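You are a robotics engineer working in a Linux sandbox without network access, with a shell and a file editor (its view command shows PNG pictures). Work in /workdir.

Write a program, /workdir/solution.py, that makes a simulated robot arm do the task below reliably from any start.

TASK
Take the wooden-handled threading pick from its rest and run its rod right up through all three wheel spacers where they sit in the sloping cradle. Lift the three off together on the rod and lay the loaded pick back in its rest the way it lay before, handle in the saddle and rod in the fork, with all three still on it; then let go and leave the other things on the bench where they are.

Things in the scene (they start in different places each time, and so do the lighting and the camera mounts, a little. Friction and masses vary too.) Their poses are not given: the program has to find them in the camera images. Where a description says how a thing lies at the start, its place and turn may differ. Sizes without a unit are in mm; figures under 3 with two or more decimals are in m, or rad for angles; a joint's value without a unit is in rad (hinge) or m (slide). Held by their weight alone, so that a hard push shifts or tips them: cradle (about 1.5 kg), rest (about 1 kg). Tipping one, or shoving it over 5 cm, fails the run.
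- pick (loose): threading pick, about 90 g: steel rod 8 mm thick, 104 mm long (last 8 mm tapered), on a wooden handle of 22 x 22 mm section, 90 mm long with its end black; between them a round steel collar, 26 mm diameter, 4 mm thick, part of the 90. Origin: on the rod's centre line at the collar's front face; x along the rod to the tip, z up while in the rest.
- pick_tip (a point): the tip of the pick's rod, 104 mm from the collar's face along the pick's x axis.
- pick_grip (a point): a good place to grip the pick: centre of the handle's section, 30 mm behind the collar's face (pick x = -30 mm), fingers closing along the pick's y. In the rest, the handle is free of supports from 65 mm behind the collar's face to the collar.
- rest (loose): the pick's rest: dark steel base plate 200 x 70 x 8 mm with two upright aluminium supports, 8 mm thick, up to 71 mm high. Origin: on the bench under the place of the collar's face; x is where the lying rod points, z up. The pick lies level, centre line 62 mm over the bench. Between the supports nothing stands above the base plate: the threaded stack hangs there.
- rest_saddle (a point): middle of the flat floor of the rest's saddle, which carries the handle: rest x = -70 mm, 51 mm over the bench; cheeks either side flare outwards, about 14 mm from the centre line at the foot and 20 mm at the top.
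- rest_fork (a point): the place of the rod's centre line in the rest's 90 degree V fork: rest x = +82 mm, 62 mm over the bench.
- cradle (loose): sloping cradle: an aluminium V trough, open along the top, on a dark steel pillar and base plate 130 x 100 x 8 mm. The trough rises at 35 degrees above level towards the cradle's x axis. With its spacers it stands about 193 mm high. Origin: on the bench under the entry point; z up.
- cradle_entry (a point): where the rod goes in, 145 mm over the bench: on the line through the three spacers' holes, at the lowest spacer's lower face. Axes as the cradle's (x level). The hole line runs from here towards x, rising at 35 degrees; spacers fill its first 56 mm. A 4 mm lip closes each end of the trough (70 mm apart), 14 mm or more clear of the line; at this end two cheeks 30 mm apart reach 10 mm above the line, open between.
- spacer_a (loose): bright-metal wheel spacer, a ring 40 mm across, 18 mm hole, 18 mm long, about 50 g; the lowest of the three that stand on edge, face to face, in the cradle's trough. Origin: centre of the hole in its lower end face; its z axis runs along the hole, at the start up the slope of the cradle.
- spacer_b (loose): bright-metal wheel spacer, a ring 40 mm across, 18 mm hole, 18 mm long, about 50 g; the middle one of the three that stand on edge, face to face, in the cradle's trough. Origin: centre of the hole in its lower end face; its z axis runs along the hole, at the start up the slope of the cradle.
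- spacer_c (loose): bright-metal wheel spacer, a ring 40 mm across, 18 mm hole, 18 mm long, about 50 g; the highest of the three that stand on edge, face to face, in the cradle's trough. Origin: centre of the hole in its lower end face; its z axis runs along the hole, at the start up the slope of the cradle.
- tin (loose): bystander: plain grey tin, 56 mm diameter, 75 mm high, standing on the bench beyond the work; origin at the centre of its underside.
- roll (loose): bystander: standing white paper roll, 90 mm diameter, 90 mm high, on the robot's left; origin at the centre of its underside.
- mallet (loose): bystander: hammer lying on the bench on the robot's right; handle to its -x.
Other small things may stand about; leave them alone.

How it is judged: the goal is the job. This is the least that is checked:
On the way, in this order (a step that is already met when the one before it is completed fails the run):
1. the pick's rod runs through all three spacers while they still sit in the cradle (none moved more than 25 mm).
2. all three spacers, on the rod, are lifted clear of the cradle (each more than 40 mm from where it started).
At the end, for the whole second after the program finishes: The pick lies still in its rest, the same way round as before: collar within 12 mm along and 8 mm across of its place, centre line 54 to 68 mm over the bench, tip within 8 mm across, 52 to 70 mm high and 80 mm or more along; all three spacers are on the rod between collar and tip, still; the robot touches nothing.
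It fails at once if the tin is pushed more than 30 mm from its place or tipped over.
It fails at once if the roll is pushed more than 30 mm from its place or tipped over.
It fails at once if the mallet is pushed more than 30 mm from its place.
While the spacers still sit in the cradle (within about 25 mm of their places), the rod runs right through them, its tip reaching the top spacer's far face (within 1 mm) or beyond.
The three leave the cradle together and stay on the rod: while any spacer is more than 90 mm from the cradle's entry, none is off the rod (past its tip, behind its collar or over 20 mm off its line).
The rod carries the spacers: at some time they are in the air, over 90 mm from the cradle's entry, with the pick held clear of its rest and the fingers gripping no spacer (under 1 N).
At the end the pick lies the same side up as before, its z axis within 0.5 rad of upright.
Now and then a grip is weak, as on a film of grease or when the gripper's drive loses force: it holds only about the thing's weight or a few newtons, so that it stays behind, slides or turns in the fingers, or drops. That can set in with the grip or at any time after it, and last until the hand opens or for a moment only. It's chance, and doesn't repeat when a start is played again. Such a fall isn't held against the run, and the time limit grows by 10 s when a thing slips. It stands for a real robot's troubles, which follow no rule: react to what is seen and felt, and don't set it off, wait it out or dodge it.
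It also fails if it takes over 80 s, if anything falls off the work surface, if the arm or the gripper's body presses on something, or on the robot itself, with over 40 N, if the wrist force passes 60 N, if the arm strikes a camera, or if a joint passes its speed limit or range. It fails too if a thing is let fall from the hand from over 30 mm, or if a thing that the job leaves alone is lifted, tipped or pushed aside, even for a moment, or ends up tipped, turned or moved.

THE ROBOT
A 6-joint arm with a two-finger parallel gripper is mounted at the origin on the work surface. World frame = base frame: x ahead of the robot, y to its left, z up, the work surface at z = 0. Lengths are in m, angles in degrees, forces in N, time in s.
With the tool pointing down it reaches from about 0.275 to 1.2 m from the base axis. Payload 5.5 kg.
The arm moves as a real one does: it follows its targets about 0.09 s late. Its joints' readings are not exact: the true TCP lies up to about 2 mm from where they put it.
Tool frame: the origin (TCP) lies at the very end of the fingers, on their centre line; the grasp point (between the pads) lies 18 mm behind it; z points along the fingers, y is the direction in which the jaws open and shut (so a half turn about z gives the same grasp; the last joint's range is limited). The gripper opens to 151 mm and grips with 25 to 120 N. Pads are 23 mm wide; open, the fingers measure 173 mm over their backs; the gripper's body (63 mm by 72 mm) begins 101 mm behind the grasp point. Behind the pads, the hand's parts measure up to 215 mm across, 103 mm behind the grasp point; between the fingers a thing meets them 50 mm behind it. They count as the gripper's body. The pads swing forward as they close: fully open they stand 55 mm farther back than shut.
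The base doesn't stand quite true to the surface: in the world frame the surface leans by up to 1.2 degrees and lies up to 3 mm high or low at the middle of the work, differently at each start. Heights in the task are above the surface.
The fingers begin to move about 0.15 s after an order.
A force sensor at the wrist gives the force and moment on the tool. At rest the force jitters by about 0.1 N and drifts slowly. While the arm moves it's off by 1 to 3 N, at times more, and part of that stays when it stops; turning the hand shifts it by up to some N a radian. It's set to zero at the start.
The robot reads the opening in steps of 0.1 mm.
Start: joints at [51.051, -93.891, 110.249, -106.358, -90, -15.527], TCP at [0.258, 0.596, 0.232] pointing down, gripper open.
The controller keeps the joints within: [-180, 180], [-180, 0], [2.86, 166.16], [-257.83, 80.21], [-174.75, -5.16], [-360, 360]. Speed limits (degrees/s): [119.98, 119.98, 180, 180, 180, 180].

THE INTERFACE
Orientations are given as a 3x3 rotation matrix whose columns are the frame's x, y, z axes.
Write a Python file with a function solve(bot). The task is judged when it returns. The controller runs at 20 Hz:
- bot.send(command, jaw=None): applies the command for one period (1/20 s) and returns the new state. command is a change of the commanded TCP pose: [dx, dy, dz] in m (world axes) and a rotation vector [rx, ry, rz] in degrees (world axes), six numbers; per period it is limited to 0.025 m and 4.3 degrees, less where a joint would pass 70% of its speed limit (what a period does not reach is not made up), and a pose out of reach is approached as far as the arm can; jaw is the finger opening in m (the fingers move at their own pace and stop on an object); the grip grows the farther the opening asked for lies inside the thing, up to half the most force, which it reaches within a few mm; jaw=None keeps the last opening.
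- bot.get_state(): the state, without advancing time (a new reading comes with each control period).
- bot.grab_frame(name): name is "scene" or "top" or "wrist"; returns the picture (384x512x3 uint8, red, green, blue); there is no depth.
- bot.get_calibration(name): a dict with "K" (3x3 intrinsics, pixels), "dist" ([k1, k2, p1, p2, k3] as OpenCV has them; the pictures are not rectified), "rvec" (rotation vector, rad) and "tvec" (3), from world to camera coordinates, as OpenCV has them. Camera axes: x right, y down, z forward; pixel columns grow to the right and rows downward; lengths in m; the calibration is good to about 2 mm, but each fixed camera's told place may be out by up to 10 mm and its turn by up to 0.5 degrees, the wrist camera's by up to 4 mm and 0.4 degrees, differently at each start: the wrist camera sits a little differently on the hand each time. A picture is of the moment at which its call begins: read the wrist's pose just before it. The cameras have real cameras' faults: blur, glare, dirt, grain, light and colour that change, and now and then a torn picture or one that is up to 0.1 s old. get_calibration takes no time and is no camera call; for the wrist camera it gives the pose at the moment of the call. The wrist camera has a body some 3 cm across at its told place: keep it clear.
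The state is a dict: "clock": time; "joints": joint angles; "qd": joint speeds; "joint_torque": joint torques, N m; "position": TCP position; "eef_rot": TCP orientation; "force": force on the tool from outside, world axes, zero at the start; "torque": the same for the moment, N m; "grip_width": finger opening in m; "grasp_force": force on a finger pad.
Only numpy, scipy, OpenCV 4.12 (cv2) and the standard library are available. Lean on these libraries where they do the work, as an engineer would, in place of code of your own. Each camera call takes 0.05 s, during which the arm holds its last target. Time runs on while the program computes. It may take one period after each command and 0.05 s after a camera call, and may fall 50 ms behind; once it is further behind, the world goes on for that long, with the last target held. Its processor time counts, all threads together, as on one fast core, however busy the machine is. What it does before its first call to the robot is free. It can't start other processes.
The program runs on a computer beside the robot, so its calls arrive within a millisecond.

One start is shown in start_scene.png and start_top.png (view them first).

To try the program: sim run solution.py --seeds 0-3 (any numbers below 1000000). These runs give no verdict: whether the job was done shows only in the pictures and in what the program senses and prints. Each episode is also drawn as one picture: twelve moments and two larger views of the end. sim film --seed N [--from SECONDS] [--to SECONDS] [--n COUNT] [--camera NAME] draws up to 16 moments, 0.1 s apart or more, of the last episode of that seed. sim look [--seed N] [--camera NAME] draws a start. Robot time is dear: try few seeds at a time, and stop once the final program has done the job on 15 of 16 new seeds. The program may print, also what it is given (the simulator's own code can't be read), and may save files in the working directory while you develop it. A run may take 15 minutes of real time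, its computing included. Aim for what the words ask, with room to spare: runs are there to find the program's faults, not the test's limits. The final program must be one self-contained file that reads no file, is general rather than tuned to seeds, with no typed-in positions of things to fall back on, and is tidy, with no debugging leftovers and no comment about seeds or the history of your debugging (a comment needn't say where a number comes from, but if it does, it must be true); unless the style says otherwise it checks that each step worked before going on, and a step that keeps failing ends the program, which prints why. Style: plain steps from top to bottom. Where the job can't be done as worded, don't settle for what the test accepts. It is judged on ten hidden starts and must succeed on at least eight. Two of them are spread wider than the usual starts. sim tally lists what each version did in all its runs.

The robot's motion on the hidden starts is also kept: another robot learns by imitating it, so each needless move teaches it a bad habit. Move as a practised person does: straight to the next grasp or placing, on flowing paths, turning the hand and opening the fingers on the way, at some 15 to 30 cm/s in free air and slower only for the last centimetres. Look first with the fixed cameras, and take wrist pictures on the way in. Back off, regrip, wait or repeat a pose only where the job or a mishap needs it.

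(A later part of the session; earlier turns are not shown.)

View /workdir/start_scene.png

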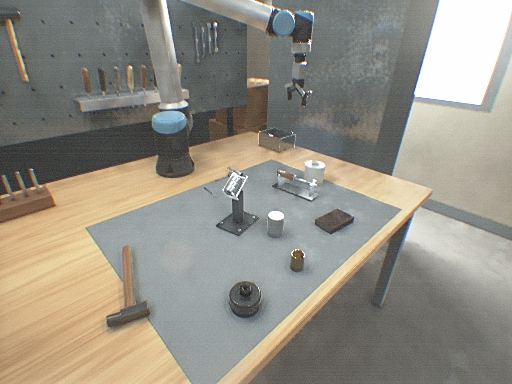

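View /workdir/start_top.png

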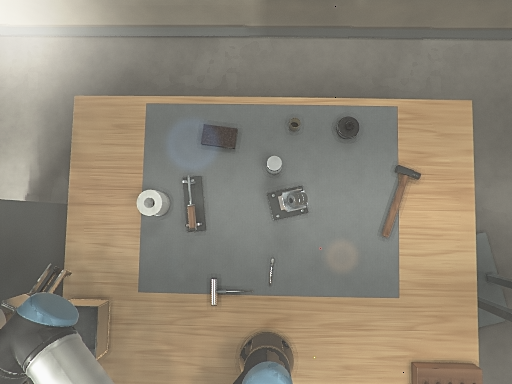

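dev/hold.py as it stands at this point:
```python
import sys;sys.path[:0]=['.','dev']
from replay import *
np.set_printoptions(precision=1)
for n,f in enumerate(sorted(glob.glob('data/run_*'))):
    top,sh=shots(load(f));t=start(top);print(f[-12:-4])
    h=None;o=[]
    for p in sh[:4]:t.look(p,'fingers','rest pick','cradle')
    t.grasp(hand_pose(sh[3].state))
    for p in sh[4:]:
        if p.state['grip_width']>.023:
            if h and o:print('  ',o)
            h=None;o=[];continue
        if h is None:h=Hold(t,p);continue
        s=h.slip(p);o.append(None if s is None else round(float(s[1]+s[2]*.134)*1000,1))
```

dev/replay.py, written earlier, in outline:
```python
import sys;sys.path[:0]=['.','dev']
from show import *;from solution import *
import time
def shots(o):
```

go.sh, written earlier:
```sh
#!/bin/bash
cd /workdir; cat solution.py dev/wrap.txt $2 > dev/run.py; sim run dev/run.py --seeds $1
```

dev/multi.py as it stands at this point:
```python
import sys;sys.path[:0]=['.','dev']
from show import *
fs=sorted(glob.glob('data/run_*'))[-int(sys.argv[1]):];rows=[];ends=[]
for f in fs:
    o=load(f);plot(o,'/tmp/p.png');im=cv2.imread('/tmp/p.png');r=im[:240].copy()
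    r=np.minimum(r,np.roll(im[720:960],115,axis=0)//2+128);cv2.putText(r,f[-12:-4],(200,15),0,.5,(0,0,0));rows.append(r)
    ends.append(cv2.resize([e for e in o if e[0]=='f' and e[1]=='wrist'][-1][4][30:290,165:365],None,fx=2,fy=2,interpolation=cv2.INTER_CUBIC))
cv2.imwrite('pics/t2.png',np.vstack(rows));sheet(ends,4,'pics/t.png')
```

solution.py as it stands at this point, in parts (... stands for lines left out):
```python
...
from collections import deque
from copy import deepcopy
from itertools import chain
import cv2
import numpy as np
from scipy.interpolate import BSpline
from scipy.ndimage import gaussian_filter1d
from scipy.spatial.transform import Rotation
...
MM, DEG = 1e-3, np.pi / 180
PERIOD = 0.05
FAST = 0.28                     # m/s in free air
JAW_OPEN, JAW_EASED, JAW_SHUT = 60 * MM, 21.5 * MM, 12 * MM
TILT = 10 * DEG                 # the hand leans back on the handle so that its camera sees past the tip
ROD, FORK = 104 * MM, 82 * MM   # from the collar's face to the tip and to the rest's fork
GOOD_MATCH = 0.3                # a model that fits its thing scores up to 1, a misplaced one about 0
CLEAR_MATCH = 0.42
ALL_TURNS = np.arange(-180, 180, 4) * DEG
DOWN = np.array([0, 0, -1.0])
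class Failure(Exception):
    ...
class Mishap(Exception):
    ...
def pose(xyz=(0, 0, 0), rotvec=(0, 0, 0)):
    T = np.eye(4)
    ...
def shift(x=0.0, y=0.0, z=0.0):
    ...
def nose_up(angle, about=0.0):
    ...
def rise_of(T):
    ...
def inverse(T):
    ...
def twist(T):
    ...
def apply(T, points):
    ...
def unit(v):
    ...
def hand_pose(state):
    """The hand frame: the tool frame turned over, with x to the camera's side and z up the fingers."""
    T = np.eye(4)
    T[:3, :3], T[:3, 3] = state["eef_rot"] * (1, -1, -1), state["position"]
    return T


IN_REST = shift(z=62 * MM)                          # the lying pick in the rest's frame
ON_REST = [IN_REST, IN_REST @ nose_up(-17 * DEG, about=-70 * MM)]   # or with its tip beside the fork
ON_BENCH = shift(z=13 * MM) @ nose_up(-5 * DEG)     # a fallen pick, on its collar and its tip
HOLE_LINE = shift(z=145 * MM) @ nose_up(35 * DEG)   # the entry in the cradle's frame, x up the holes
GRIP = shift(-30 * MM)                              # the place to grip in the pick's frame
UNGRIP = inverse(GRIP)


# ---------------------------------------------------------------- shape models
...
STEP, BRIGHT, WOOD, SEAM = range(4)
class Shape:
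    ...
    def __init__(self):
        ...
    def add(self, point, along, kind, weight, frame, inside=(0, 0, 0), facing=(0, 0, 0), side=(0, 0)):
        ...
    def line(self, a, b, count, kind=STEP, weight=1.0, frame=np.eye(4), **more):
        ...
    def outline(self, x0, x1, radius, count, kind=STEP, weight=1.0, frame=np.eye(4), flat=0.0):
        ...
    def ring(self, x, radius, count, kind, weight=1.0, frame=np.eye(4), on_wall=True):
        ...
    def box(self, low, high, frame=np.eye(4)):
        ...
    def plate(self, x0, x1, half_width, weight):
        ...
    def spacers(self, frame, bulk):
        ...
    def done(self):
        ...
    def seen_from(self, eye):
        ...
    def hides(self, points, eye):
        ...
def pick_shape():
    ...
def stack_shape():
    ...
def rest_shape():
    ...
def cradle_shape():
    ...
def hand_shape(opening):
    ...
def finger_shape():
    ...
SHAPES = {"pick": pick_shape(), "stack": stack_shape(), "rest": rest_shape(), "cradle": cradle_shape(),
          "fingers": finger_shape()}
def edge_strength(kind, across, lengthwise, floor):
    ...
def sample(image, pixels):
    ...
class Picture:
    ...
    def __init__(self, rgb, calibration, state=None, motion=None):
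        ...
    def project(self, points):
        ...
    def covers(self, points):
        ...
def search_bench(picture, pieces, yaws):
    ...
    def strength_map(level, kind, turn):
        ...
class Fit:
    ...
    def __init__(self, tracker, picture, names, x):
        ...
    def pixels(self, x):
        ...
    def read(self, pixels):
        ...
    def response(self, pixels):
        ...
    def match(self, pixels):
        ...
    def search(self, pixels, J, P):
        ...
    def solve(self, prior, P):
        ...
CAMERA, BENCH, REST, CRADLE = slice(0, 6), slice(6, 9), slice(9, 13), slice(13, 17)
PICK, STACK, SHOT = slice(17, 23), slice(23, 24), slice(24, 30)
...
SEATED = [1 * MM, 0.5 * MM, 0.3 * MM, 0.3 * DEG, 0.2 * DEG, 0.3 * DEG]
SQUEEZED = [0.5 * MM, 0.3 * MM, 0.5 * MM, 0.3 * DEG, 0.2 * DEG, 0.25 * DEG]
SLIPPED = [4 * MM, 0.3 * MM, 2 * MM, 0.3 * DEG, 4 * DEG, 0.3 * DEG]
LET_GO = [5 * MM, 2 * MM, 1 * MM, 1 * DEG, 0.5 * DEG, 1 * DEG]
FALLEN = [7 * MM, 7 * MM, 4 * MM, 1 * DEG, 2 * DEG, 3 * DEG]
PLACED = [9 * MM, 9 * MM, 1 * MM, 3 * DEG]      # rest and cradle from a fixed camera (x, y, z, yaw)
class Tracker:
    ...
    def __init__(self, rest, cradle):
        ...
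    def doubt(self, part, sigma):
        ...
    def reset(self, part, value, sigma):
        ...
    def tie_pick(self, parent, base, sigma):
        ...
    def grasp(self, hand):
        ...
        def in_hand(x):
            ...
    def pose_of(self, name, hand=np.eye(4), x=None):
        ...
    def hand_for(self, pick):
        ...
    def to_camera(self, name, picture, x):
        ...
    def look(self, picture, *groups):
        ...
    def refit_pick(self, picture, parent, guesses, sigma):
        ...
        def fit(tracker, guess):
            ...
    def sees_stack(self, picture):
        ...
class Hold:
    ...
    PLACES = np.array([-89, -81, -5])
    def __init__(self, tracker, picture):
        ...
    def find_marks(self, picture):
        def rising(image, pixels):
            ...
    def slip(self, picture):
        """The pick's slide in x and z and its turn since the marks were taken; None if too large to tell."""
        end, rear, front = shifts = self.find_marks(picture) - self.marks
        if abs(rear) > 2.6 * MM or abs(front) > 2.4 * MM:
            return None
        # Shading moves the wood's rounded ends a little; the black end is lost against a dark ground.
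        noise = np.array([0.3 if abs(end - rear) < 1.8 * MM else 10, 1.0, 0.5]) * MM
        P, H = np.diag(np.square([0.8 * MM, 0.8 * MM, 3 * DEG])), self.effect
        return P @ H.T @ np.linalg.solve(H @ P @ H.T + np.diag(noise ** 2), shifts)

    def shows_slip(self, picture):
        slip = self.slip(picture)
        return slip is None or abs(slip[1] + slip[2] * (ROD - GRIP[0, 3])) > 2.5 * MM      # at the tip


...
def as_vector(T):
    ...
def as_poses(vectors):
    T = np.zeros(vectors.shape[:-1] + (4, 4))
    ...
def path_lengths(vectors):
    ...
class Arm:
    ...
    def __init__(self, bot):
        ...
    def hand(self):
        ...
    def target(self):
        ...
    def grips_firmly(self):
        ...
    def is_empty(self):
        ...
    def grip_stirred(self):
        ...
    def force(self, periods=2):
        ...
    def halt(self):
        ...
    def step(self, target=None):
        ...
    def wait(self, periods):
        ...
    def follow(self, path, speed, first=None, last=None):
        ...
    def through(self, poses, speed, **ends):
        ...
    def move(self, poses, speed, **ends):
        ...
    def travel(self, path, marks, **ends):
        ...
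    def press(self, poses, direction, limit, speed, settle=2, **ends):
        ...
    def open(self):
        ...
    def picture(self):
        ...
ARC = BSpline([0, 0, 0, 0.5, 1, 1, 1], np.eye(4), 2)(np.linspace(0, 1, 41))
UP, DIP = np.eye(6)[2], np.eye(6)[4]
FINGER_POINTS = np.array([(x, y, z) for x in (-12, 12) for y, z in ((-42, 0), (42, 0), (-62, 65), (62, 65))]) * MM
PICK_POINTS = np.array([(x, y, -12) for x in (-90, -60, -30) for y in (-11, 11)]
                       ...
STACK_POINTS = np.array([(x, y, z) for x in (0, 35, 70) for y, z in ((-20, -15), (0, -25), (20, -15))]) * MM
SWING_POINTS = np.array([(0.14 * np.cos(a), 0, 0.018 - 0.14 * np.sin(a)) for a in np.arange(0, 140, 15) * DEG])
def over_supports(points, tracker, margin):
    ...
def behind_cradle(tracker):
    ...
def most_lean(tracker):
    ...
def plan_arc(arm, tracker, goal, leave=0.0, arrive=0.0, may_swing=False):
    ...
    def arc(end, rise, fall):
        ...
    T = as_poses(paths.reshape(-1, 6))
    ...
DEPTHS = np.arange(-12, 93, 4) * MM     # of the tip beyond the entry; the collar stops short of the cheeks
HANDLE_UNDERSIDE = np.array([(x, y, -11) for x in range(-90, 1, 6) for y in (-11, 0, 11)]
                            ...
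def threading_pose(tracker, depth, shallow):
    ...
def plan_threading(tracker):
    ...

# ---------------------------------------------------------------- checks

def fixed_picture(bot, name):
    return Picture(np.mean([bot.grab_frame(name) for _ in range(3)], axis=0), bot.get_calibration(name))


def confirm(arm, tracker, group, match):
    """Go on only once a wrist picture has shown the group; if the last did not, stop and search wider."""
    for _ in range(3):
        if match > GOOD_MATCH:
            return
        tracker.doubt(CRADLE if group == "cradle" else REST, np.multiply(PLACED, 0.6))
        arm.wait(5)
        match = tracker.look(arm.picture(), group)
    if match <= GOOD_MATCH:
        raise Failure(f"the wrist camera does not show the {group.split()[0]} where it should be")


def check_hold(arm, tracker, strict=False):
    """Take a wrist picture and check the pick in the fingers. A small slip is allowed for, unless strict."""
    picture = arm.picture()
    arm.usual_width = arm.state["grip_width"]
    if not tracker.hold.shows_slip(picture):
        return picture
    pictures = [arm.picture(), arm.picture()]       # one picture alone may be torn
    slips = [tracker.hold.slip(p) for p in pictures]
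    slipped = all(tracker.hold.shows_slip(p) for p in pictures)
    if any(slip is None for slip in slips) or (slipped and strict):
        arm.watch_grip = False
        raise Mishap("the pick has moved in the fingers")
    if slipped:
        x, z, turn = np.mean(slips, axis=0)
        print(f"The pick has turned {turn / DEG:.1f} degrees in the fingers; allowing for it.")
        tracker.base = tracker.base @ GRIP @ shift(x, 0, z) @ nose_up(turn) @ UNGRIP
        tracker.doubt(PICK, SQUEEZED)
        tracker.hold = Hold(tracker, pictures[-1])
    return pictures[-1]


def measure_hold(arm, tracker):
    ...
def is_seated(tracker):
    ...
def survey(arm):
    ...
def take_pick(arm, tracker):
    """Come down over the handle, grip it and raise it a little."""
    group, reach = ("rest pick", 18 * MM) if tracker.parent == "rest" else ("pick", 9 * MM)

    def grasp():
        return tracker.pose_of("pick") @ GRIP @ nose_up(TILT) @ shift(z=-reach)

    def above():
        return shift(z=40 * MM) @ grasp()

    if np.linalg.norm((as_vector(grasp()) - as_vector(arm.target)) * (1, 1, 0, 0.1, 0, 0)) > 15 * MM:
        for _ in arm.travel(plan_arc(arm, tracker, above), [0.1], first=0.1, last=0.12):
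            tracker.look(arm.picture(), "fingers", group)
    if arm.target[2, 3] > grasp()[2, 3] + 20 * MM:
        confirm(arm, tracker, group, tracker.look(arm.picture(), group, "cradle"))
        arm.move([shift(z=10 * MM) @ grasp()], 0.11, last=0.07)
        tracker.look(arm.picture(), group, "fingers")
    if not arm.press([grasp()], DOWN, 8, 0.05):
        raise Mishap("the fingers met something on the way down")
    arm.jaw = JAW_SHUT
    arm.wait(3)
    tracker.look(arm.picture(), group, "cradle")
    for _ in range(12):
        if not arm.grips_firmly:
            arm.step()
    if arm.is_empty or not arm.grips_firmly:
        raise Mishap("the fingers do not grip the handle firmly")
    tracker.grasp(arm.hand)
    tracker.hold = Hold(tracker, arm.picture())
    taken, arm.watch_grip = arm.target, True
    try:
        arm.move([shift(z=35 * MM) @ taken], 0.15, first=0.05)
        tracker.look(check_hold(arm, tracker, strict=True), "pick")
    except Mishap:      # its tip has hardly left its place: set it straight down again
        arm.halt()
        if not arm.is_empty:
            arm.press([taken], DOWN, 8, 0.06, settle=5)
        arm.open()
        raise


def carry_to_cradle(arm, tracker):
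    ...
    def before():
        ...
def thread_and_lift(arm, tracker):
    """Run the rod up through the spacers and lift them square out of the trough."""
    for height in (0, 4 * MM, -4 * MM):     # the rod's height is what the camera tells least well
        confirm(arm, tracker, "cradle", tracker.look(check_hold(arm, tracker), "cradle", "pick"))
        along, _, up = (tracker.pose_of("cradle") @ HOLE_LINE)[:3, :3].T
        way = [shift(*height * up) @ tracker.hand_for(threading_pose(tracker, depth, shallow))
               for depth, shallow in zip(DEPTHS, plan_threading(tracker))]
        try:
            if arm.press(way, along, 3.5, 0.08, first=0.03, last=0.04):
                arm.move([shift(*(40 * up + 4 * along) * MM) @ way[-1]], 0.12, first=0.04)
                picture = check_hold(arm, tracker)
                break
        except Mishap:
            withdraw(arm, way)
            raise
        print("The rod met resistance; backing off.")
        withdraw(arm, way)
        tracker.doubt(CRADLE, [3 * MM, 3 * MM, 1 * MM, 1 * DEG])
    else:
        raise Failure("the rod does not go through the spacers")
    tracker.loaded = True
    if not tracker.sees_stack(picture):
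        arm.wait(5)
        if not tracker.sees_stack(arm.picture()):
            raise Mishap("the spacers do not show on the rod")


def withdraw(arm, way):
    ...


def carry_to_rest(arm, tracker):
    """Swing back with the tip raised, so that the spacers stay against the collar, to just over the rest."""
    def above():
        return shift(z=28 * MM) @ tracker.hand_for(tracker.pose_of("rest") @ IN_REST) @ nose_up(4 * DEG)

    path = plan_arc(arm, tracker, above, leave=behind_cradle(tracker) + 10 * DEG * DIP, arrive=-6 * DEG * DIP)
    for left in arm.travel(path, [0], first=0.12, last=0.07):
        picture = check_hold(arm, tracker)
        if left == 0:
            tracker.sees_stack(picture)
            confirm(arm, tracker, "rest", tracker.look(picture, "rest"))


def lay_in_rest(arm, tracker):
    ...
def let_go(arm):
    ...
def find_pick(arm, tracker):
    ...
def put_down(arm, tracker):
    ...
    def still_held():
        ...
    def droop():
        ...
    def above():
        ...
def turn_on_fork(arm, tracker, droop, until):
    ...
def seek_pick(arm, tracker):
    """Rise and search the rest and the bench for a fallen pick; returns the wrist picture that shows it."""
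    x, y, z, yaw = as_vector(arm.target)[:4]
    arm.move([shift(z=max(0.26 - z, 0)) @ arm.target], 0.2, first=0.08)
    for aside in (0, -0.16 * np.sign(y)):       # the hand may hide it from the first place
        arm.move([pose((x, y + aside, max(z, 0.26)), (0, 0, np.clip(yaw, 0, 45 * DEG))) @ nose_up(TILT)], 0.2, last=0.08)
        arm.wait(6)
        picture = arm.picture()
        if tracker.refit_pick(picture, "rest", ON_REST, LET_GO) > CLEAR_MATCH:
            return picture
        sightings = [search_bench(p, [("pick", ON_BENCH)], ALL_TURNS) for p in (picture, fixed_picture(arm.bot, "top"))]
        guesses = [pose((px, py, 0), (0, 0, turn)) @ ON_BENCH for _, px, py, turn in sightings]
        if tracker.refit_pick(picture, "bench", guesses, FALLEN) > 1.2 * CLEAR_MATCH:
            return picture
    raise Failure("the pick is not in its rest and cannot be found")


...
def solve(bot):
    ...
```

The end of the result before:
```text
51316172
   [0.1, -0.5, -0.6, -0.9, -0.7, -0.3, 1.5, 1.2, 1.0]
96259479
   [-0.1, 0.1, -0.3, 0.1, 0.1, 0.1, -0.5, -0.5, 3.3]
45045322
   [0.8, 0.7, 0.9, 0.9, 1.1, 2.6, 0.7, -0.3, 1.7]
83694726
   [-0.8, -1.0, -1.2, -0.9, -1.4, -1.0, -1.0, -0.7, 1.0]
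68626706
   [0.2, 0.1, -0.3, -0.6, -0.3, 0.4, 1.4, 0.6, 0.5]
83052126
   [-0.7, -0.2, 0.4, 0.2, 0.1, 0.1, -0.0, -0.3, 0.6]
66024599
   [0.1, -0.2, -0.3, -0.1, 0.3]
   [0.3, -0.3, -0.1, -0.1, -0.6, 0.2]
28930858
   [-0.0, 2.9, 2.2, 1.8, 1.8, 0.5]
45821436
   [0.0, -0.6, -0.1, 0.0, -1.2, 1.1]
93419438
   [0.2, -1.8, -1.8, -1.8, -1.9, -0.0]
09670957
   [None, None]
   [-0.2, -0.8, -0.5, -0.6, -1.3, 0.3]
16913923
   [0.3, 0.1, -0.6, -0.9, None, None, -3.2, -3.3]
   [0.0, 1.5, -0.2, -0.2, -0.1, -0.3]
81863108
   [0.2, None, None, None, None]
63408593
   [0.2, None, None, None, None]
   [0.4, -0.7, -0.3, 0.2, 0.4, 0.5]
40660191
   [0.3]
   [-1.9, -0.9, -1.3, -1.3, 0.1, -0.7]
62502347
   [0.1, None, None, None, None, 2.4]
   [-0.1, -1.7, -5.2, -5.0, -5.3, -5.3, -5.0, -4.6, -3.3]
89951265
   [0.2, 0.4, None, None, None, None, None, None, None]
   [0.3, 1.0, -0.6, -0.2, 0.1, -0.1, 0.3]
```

```bash
cd /workdir; python3 - <<'E'
s=open('solution.py').read()
s=s.replace("else 10, 1.0, 0.5]) * MM","else 10, 1.0, 0.8]) * MM")
s=s.replace('''        slip = self.slip(picture)
        return slip is None or abs(slip[1] + slip[2] * (ROD - GRIP[0, 3])) > 2.5 * MM      # at the tip
''','''        """Whether the tip has sunk, as a weak grip lets it, or been pushed well up."""
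        slip = self.slip(picture)
        return slip is None or not -2.6 * MM < slip[1] + slip[2] * (ROD - GRIP[0, 3]) < 4.5 * MM
''')
open('solution.py','w').write(s)
E
python3 dev/hold.py | grep '\['; dev/go.sh 200-207 | grep -v drawn
```

```text
   [0.0, -0.6, -0.6, -0.9, -0.7, -0.4, 1.1, 0.8, 0.9]
   [-0.1, 0.0, -0.3, 0.1, 0.2, 0.3, -0.5, -0.5, 3.5]
   [0.6, 0.4, 0.4, 0.5, 0.9, 2.4, 0.5, -0.3, 1.6]
   [-0.8, -1.0, -1.1, -0.9, -1.2, -0.8, -0.9, -0.7, 0.9]
   [0.1, 0.0, -0.4, -0.7, -0.4, 0.2, 1.0, 0.4, 0.4]
   [-0.9, -0.6, 0.1, -0.0, -0.0, -0.1, -0.2, -0.3, 0.5]
   [0.1, -0.4, -0.4, -0.2, 0.3]
   [0.3, -0.4, -0.1, -0.1, -0.5, 0.1]
   [0.0, 2.3, 1.8, 1.4, 1.3, 0.3]
   [0.0, -0.8, -0.2, -0.1, -1.2, 0.7]
   [0.2, -1.8, -1.9, -1.9, -1.9, -0.1]
   [None, None]
   [-0.2, -0.8, -0.6, -0.6, -1.3, 0.1]
   [0.2, -0.0, -0.8, -1.1, None, None, -3.4, -3.5]
   [0.0, 1.6, -0.2, -0.2, -0.1, -0.3]
   [0.2, None, None, None, None]
   [0.2, None, None, None, None]
   [0.4, -1.1, -0.4, 0.1, 0.3, 0.4]
   [0.3]
   [-1.9, -0.8, -1.1, -1.1, 0.4, -0.7]
   [0.1, None, None, None, None, 3.0]
   [-0.2, -1.7, -5.2, -4.9, -5.2, -5.1, -4.8, -4.7, -3.4]
   [0.2, 0.3, None, None, None, None, None, None, None]
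   [0.3, 0.8, -0.5, -0.3, -0.0, -0.1, 0.2]
seed 200: ran (17.16 s, 0.51 s of it while the program computed)
  peaks (forces smoothed over 0.04 s; joint_speed as a share of its limit): {'wrist_N': 7.5, 'joint_speed': 0.52}
  printed:
    /workdir/data/run_1799219612107149594.pkl
    Done: the pick lies in its rest with the spacers on it.
    [(5.2, 0.0, 0.0, -0.1), (6.3, 0.0, 0.1, -1.0), (7.5, 0.1, 0.6, -0.7), (8.1, -0.1, 0.5, -0.8), (8.4, -0.1, 0.6, -0.5), (11.0, 0.0, 0.2, -0.2), (13.7, -0.1, 0.2, -0.3)]
    f0.97 rp0.62 rp0.75 c0.80 rp0.78 f0.87 rp0.81 c0.92 p0.84 c0.69 p0.78 c0.45 p0.70 c0.47 p0.70 c0.64 p0.74 s0.42 s0.57 r0.73 p0.84 p0.76 p0.84 s0.61
seed 201: ran (17.64 s, 0.54 s of it while the program computed)
  peaks (forces smoothed over 0.04 s; joint_speed as a share of its limit): {'wrist_N': 7.09, 'joint_speed': 0.45}
  printed:
    /workdir/data/run_1799219612130442882.pkl
    Done: the pick lies in its rest with the spacers on it.
    [(4.7, 0.0, -0.0, -0.0), (6.3, -0.1, 0.3, 0.2), (7.5, -0.1, 0.2, 0.2), (8.0, -0.1, 0.5, 0.3), (8.4, -0.1, 0.6, 0.4), (11.0, -0.1, 0.3, 0.4), (14.1, -0.1, -0.1, -0.1)]
    f0.91 rp0.67 rp0.72 c0.00 rp0.72 f0.95 rp0.76 c0.00 p0.87 c0.46 p0.77 c0.59 p0.73 c0.75 p0.74 c0.81 p0.74 s0.46 s0.39 r0.50 p0.76 p0.68 p0.76 s0.59
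seed 202: ran (17.96 s, 0.76 s of it while the program computed)
  peaks (forces smoothed over 0.04 s; joint_speed as a share of its limit): {'wrist_N': 7.47, 'joint_speed': 0.4}
  printed:
    /workdir/data/run_1799219612305367938.pkl
    Stopped: the spacers have come off the rod.
    [(4.9, 0.0, -0.0, -0.1), (6.5, -0.0, 0.2, 0.1), (7.8, 0.2, 0.1, -0.4), (8.3, 0.4, 0.3, -0.2), (8.7, 0.2, 0.3, -0.1), (11.2, 0.1, 0.3, -0.2), (14.3, -0.1, 0.0, -0.1)]
    f0.84 rp0.73 rp0.71 c0.00 rp0.70 f0.84 rp0.76 c0.00 p0.80 c0.57 p0.74 c0.51 p0.71 c0.73 p0.72 c0.82 p0.71 s0.54 s0.54 r0.49 p0.66 p0.68 p0.68 s0.08 s0.17
seed 203: ran (16.98 s, 0.48 s of it while the program computed)
  peaks (forces smoothed over 0.04 s; joint_speed as a share of its limit): {'wrist_N': 7.41, 'joint_speed': 0.5}
  printed:
    /workdir/data/run_1799219612001958339.pkl
    Done: the pick lies in its rest with the spacers on it.
    [(5.0, 0.1, 0.1, -0.0), (6.0, -0.1, 0.4, 0.0), (7.2, 0.0, 0.3, 0.1), (7.8, 0.1, 0.5, 0.1), (8.2, 0.2, 0.6, 0.1), (10.8, 0.0, 0.3, 0.1), (13.5, -0.0, -0.0, -0.1)]
    f0.93 rp0.66 rp0.73 c0.75 rp0.76 f0.96 rp0.73 c0.83 p0.79 c0.56 p0.77 c0.52 p0.78 c0.82 p0.81 c0.84 p0.77 s0.46 s0.80 r0.80 p0.74 p0.71 p0.74 s0.70
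seed 204: ran (17.37 s, 0.47 s of it while the program computed)
  peaks (forces smoothed over 0.04 s; joint_speed as a share of its limit): {'wrist_N': 7.46, 'joint_speed': 0.49}
  printed:
    /workdir/data/run_1799219675877166554.pkl
    Done: the pick lies in its rest with the spacers on it.
    [(4.5, -0.0, -0.0, -0.1), (6.0, -0.4, 0.4, 0.4), (7.2, -0.3, 0.3, 0.3), (7.8, -0.3, 0.4, 0.3), (8.1, -0.4, 0.3, 0.3), (10.7, -0.3, 0.3, 0.4), (13.8, -0.2, 0.0, -0.1)]
    f0.90 rp0.78 rp0.75 c0.00 rp0.78 f0.92 rp0.78 c0.00 p0.83 c0.59 p0.84 c0.62 p0.75 c0.80 p0.81 c0.82 p0.80 s0.61 s0.62 r0.65 p0.72 p0.70 p0.72 s0.69
seed 205: ran (20.63 s, 0.63 s of it while the program computed)
  peaks (forces smoothed over 0.04 s; joint_speed as a share of its limit): {'wrist_N': 6.21, 'joint_speed': 0.41}
  printed:
    /workdir/data/run_1799219681505255167.pkl
    Mishap: the pick has moved in the fingers.
    Done: the pick lies in its rest with the spacers on it.
    [(5.3, 0.0, -0.1, -0.0), (5.5, -0.7, -0.8, 0.1), (5.7, -1.8, -1.0, 4.7), (5.7, -0.5, 0.2, 5.0), (5.8, -3.5, 6.6, 4.1), (8.6, 0.0, -0.0, 0.0), (9.7, -0.2, 0.3, -0.2), (10.9, 0.1, 0.2, 0.0), (11.4, 0.1, 0.2, -0.1), (11.8, 0.2, 0.3, -0.0), (14.4, -0.0, 0.0, 0.0), (17.1, 0.0, 0.0, -0.2)]
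    f0.95 rp0.68 rp0.82 c0.00 rp0.74 f0.95 rp0.81 c0.00 p0.87 c0.00 p0.85 p0.82 p0.79 p0.82 rp0.82 c0.91 rp0.73 f0.95 rp0.79 c0.00 p0.81 c0.53 p0.85 c0.53 p0.69 c0.80 p0.79 c0.79 p0.76 s0.49 s0.69 r0.64 p0.80 p0.72 p0.80 s0.63
seed 206: ran (17.05 s, 0.6 s of it while the program computed)
  peaks (forces smoothed over 0.04 s; joint_speed as a share of its limit): {'wrist_N': 8.48, 'joint_speed': 0.42}
  printed:
    /workdir/data/run_1799219682201890253.pkl
    Stopped: the spacers have come off the rod.
    [(4.8, 0.1, 0.1, -0.1), (6.0, 0.0, 0.3, -0.0), (7.2, 0.1, 0.5, -0.7), (7.7, 0.1, 0.7, -0.4), (8.1, 0.0, 0.8, -0.7), (10.7, -0.0, 0.5, -0.6), (13.5, -0.1, -0.0, -0.1)]
    f0.75 rp0.74 rp0.79 c0.84 rp0.74 f0.91 rp0.77 c0.00 p0.84 c0.64 p0.74 c0.52 p0.64 c0.78 p0.71 c0.83 p0.72 s0.45 s0.68 r0.67 p0.71 p0.72 p0.72 s0.19 s0.23
seed 207: ran (17.92 s, 0.57 s of it while the program computed)
  peaks (forces smoothed over 0.04 s; joint_speed as a share of its limit): {'wrist_N': 6.11, 'joint_speed': 0.46}
  printed:
    /workdir/data/run_1799219683484901624.pkl
    Done: the pick lies in its rest with the spacers on it.
    [(4.6, -0.0, -0.1, -0.1), (6.5, -2.7, 0.2, 0.6), (7.7, -2.8, 0.8, 0.4), (8.2, -2.8, 0.8, 0.6), (8.6, -2.8, 0.8, 0.6), (11.1, -2.8, 0.7, 0.7), (14.4, 0.1, 0.0, -0.6)]
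    f0.96 rp0.75 rp0.81 c0.00 rp0.80 f0.97 rp0.78 c0.00 p0.83 c0.54 p0.82 c0.57 p0.78 c0.83 p0.80 c0.85 p0.82 s0.51 s0.48 r0.41 p0.84 p0.71 p0.84 s0.66
8 run
```

```bash
cd /workdir; python3 dev/multi.py 8
```

View /workdir/pics/t.png

View /workdir/pics/t2.png

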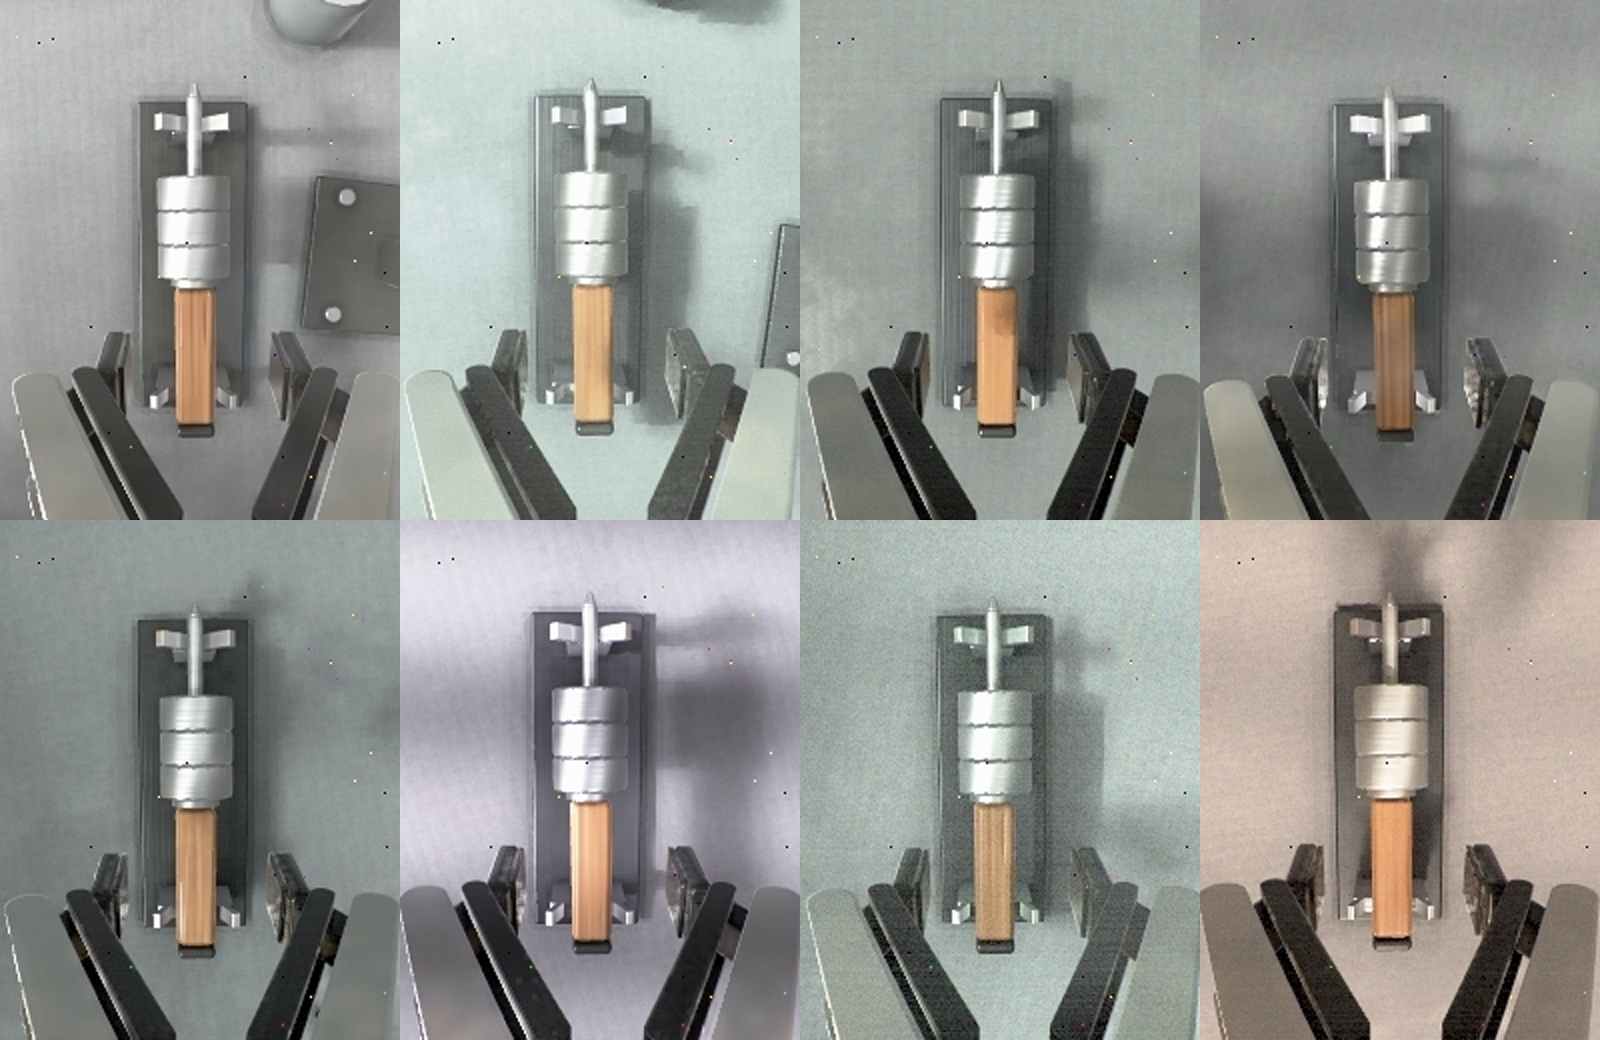

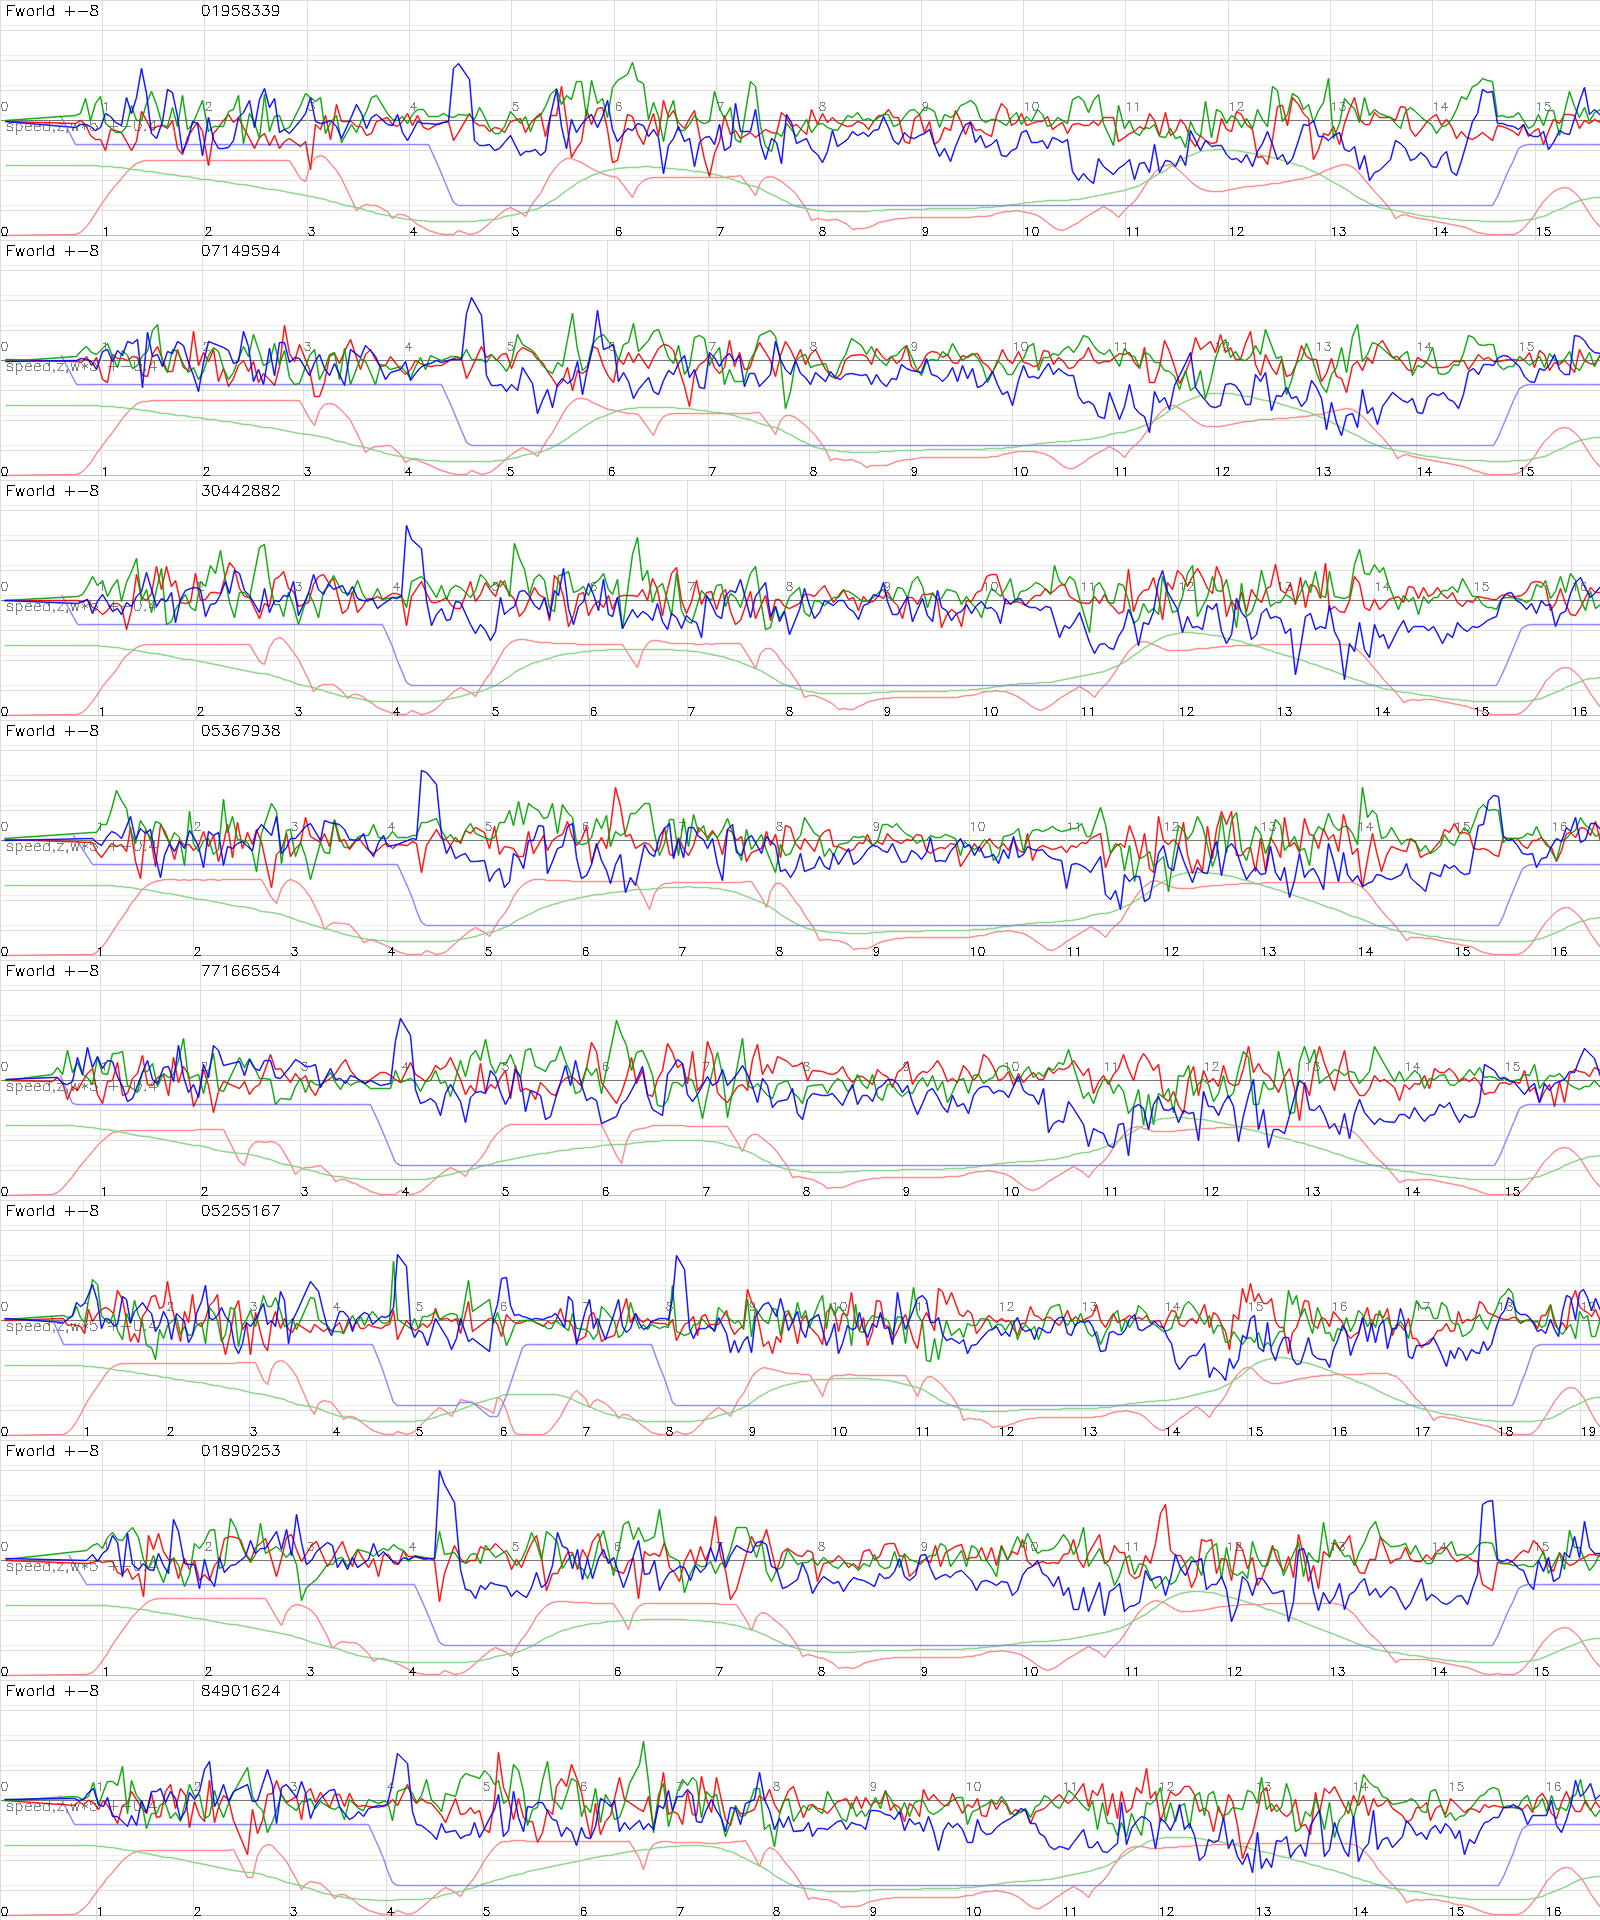

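```bash
cd /workdir; python3 - <<'E'
s=open('solution.py').read()
s=s.replace('''ON_REST = [IN_REST, IN_REST @ nose_up(-17 * DEG, about=-70 * MM)]   # or with its tip beside the fork
''','''ON_REST = [IN_REST] + [IN_REST @ pose((-70 * MM, 0, 0), (0, 17 * DEG, side * 8 * DEG)) @ shift(70 * MM)
                       for side in (-1, 1)]         # or with its rod fallen beside the fork
''')
i=s.index("def confirm");j=s.index("def check_hold")
s=s[:i]+'''def confirm(arm, tracker, picture, group):
    """Go on only once a wrist picture shows the rest or the cradle; after a poor match, search wider."""
    name = group.split()[0]
    for _ in range(4):
        wider = deepcopy(tracker)
        match = tracker.look(picture, group)
        if match < 1.3 * CLEAR_MATCH:
            wider.doubt(CRADLE if name == "cradle" else REST, PLACED)
            wide_match = wider.look(picture, group)
            if wide_match > max(match + 0.1, CLEAR_MATCH):
                tracker.x, tracker.P, match = wider.x, wider.P, wide_match
        if match > GOOD_MATCH:
            return
        arm.wait(5)
        picture = arm.picture()
    raise Failure(f"the wrist camera does not show the {name} where it should be")


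'''+s[j:]
s=s.replace('''confirm(arm, tracker, group, tracker.look(arm.picture(), group, "cradle"))''','''confirm(arm, tracker, arm.picture(), group)''')
s=s.replace('''        confirm(arm, tracker, "cradle", tracker.look(check_hold(arm, tracker), "cradle", "pick"))
''','''        picture = check_hold(arm, tracker)
        tracker.look(picture, "pick")
        confirm(arm, tracker, picture, "cradle")
''')
s=s.replace('''confirm(arm, tracker, "rest", tracker.look(picture, "rest"))''','''confirm(arm, tracker, picture, "rest")''')
s=s.replace('"""Go on only once a wrist picture shows the rest or the cradle;','"""Go on only once a wrist picture shows the group;')
s=s.replace('''wider.doubt(CRADLE if name == "cradle" else REST, PLACED)''','''wider.doubt(*{"rest": (REST, PLACED), "cradle": (CRADLE, PLACED), "pick": (PICK, FALLEN)}[name])''')
s=s.replace('''    path = plan_arc(arm, tracker, above, leave=behind_cradle(tracker) + 10 * DEG * DIP, arrive=-6 * DEG * DIP)
''','''    slope = -as_vector(arm.target @ tracker.pose_of("pick"))[4]
    ease = np.clip(slope - 25 * DEG, -10 * DEG, 10 * DEG)
    path = plan_arc(arm, tracker, above, leave=behind_cradle(tracker) + ease * DIP, arrive=-6 * DEG * DIP)
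''')
s=s.replace('''> 1.2 * CLEAR_MATCH:
            return picture''','''> 1.2 * CLEAR_MATCH:
            print("The pick has fallen on the bench; its sides look alike, so it may have rolled over.")
            return picture''')
open('solution.py','w').write(s)
E
cat > dev/stress.py <<'E'
import sys;sys.path[:0]=['.','dev']
from replay import *
from multiprocessing import Pool
class A:
    def wait(s,n):pass
    def picture(s):return s.p
def run(t,sh,k):
    a=A()
    t.look(sh[0],'fingers','rest pick');a.p=sh[1];confirm(a,t,sh[1],'rest pick');t.look(sh[2],'rest pick','fingers')
    g=t.pose_of('pick')[:3,3]
    t.look(sh[3],'rest pick','cradle');t.grasp(hand_pose(sh[3].state));t.look(sh[5],'pick')
    for p in sh[6:k]:t.look(p,'cradle','pick')
    t.look(sh[k],'pick');a.p=sh[k];confirm(a,t,sh[k],'cradle')
    T=inverse(t.pose_of('cradle')@HOLE_LINE)@t.pose_of('pick',hand_pose(sh[k].state))
    return np.r_[g,apply(T,np.array([ROD,0,0])),apply(T,np.array([0,0,0]))[1]]*1000
def job(f):
    o=load(f);top,sh=shots(o);t0=start(top);k=len(sh)-4 if sh[-2].state['grip_width']<.03 else len(sh)-5
    if k>10:return ''
    ref=run(deepcopy(t0),sh,k);rng=np.random.default_rng(0);out=[];fr=[e for e in o if e[0]=='f' and e[1]=='wrist']
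    for n in range(12):
        t=deepcopy(t0);t.x[REST]+=rng.normal(size=4)*[.007,.007,0,.035];t.x[CRADLE]+=rng.normal(size=4)*[.007,.007,0,.035]
        s2=[]
        for p,e in zip(sh,fr):
            im=e[4].astype(np.float32)
            if n%2:im=cv2.GaussianBlur(im,(0,0),1.0)+rng.normal(size=im.shape)*14
            if n%3==0:im=im*1.6+20
            q=Picture(np.clip(im,0,255),e[3],p.state,p.motion)
            if rng.random()<.25:
                d=-p.motion*rng.choice([.05,.1]);q.view=pose(d[:3],d[3:])@q.view;q.state=dict(p.state)
                H=inverse(q.view)@p.view@hand_pose(p.state);q.state['position']=H[:3,3];q.state['eef_rot']=H[:3,:3]*(1,-1,-1)
                if p in (sh[3],sh[k]):q=Picture(np.clip(im,0,255),e[3],p.state,p.motion)
            s2.append(q)
        try:out.append(run(t,s2,k)-ref)
        except Failure as e:out.append(np.full(7,99.))
    t0.loaded=True
    return f'{f[-12:-4]} ref {ref[3:]} max dev grasp xyz / tip s,y,z / collar y {np.abs(out).max(0)}'
with Pool(4) as P:
    for r in P.map(job,sorted(glob.glob('data/run_*'))[-8:]):print(r)
for f in sorted(glob.glob('data/p0*')):
    d=pickle.load(open(f,'rb'))
    for cam in ('top','scene'):
        p=Picture(np.mean(d['img'][cam],axis=0),d['cal'][cam])
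        print(cam,np.round(search_bench(p,[("rest",np.eye(4)),("pick",IN_REST)],ALL_TURNS),2).tolist(),np.round(search_bench(p,[("cradle",np.eye(4))],ALL_TURNS),2).tolist())
E
OMP_NUM_THREADS=1 python3 dev/stress.py
```

```text
01958339 ref [-18.5   0.1   2.5  -0.7] max dev grasp xyz / tip s,y,z / collar y [99. 99. 99. 99. 99. 99. 99.]
07149594 ref [-17.5  -0.4   5.5  -0.4] max dev grasp xyz / tip s,y,z / collar y [99. 99. 99. 99. 99. 99. 99.]
30442882 ref [-14.6   0.5   5.9   1. ] max dev grasp xyz / tip s,y,z / collar y [1.  1.  4.9 2.4 1.  2.2 3. ]
05367938 ref [-15.4  -0.3   4.4   0.6] max dev grasp xyz / tip s,y,z / collar y [1.7 1.4 2.6 1.9 1.1 3.2 3. ]
77166554 ref [-16.5   0.3   5.    0.7] max dev grasp xyz / tip s,y,z / collar y [0.9 4.1 2.5 1.7 1.6 1.7 0.6]

01890253 ref [-15.9   0.6   6.3   1.4] max dev grasp xyz / tip s,y,z / collar y [1.6 0.6 3.1 0.9 1.6 1.7 1.7]
84901624 ref [-16.6   0.2   5.2   0.3] max dev grasp xyz / tip s,y,z / collar y [1.1 1.  3.8 2.4 3.4 6.9 4.1]
top [0.5, 0.55, 0.31, 0.14] [0.54, 0.59, -0.28, 1.19]
scene [0.24, 0.59, -0.26, 2.58] [0.27, 0.55, -0.2, -0.56]
top [0.68, 0.58, -0.04, -0.07] [0.6, 0.58, 0.11, 1.61]
scene [0.42, 0.59, -0.07, -0.14] [0.42, 0.59, 0.09, 1.61]
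```

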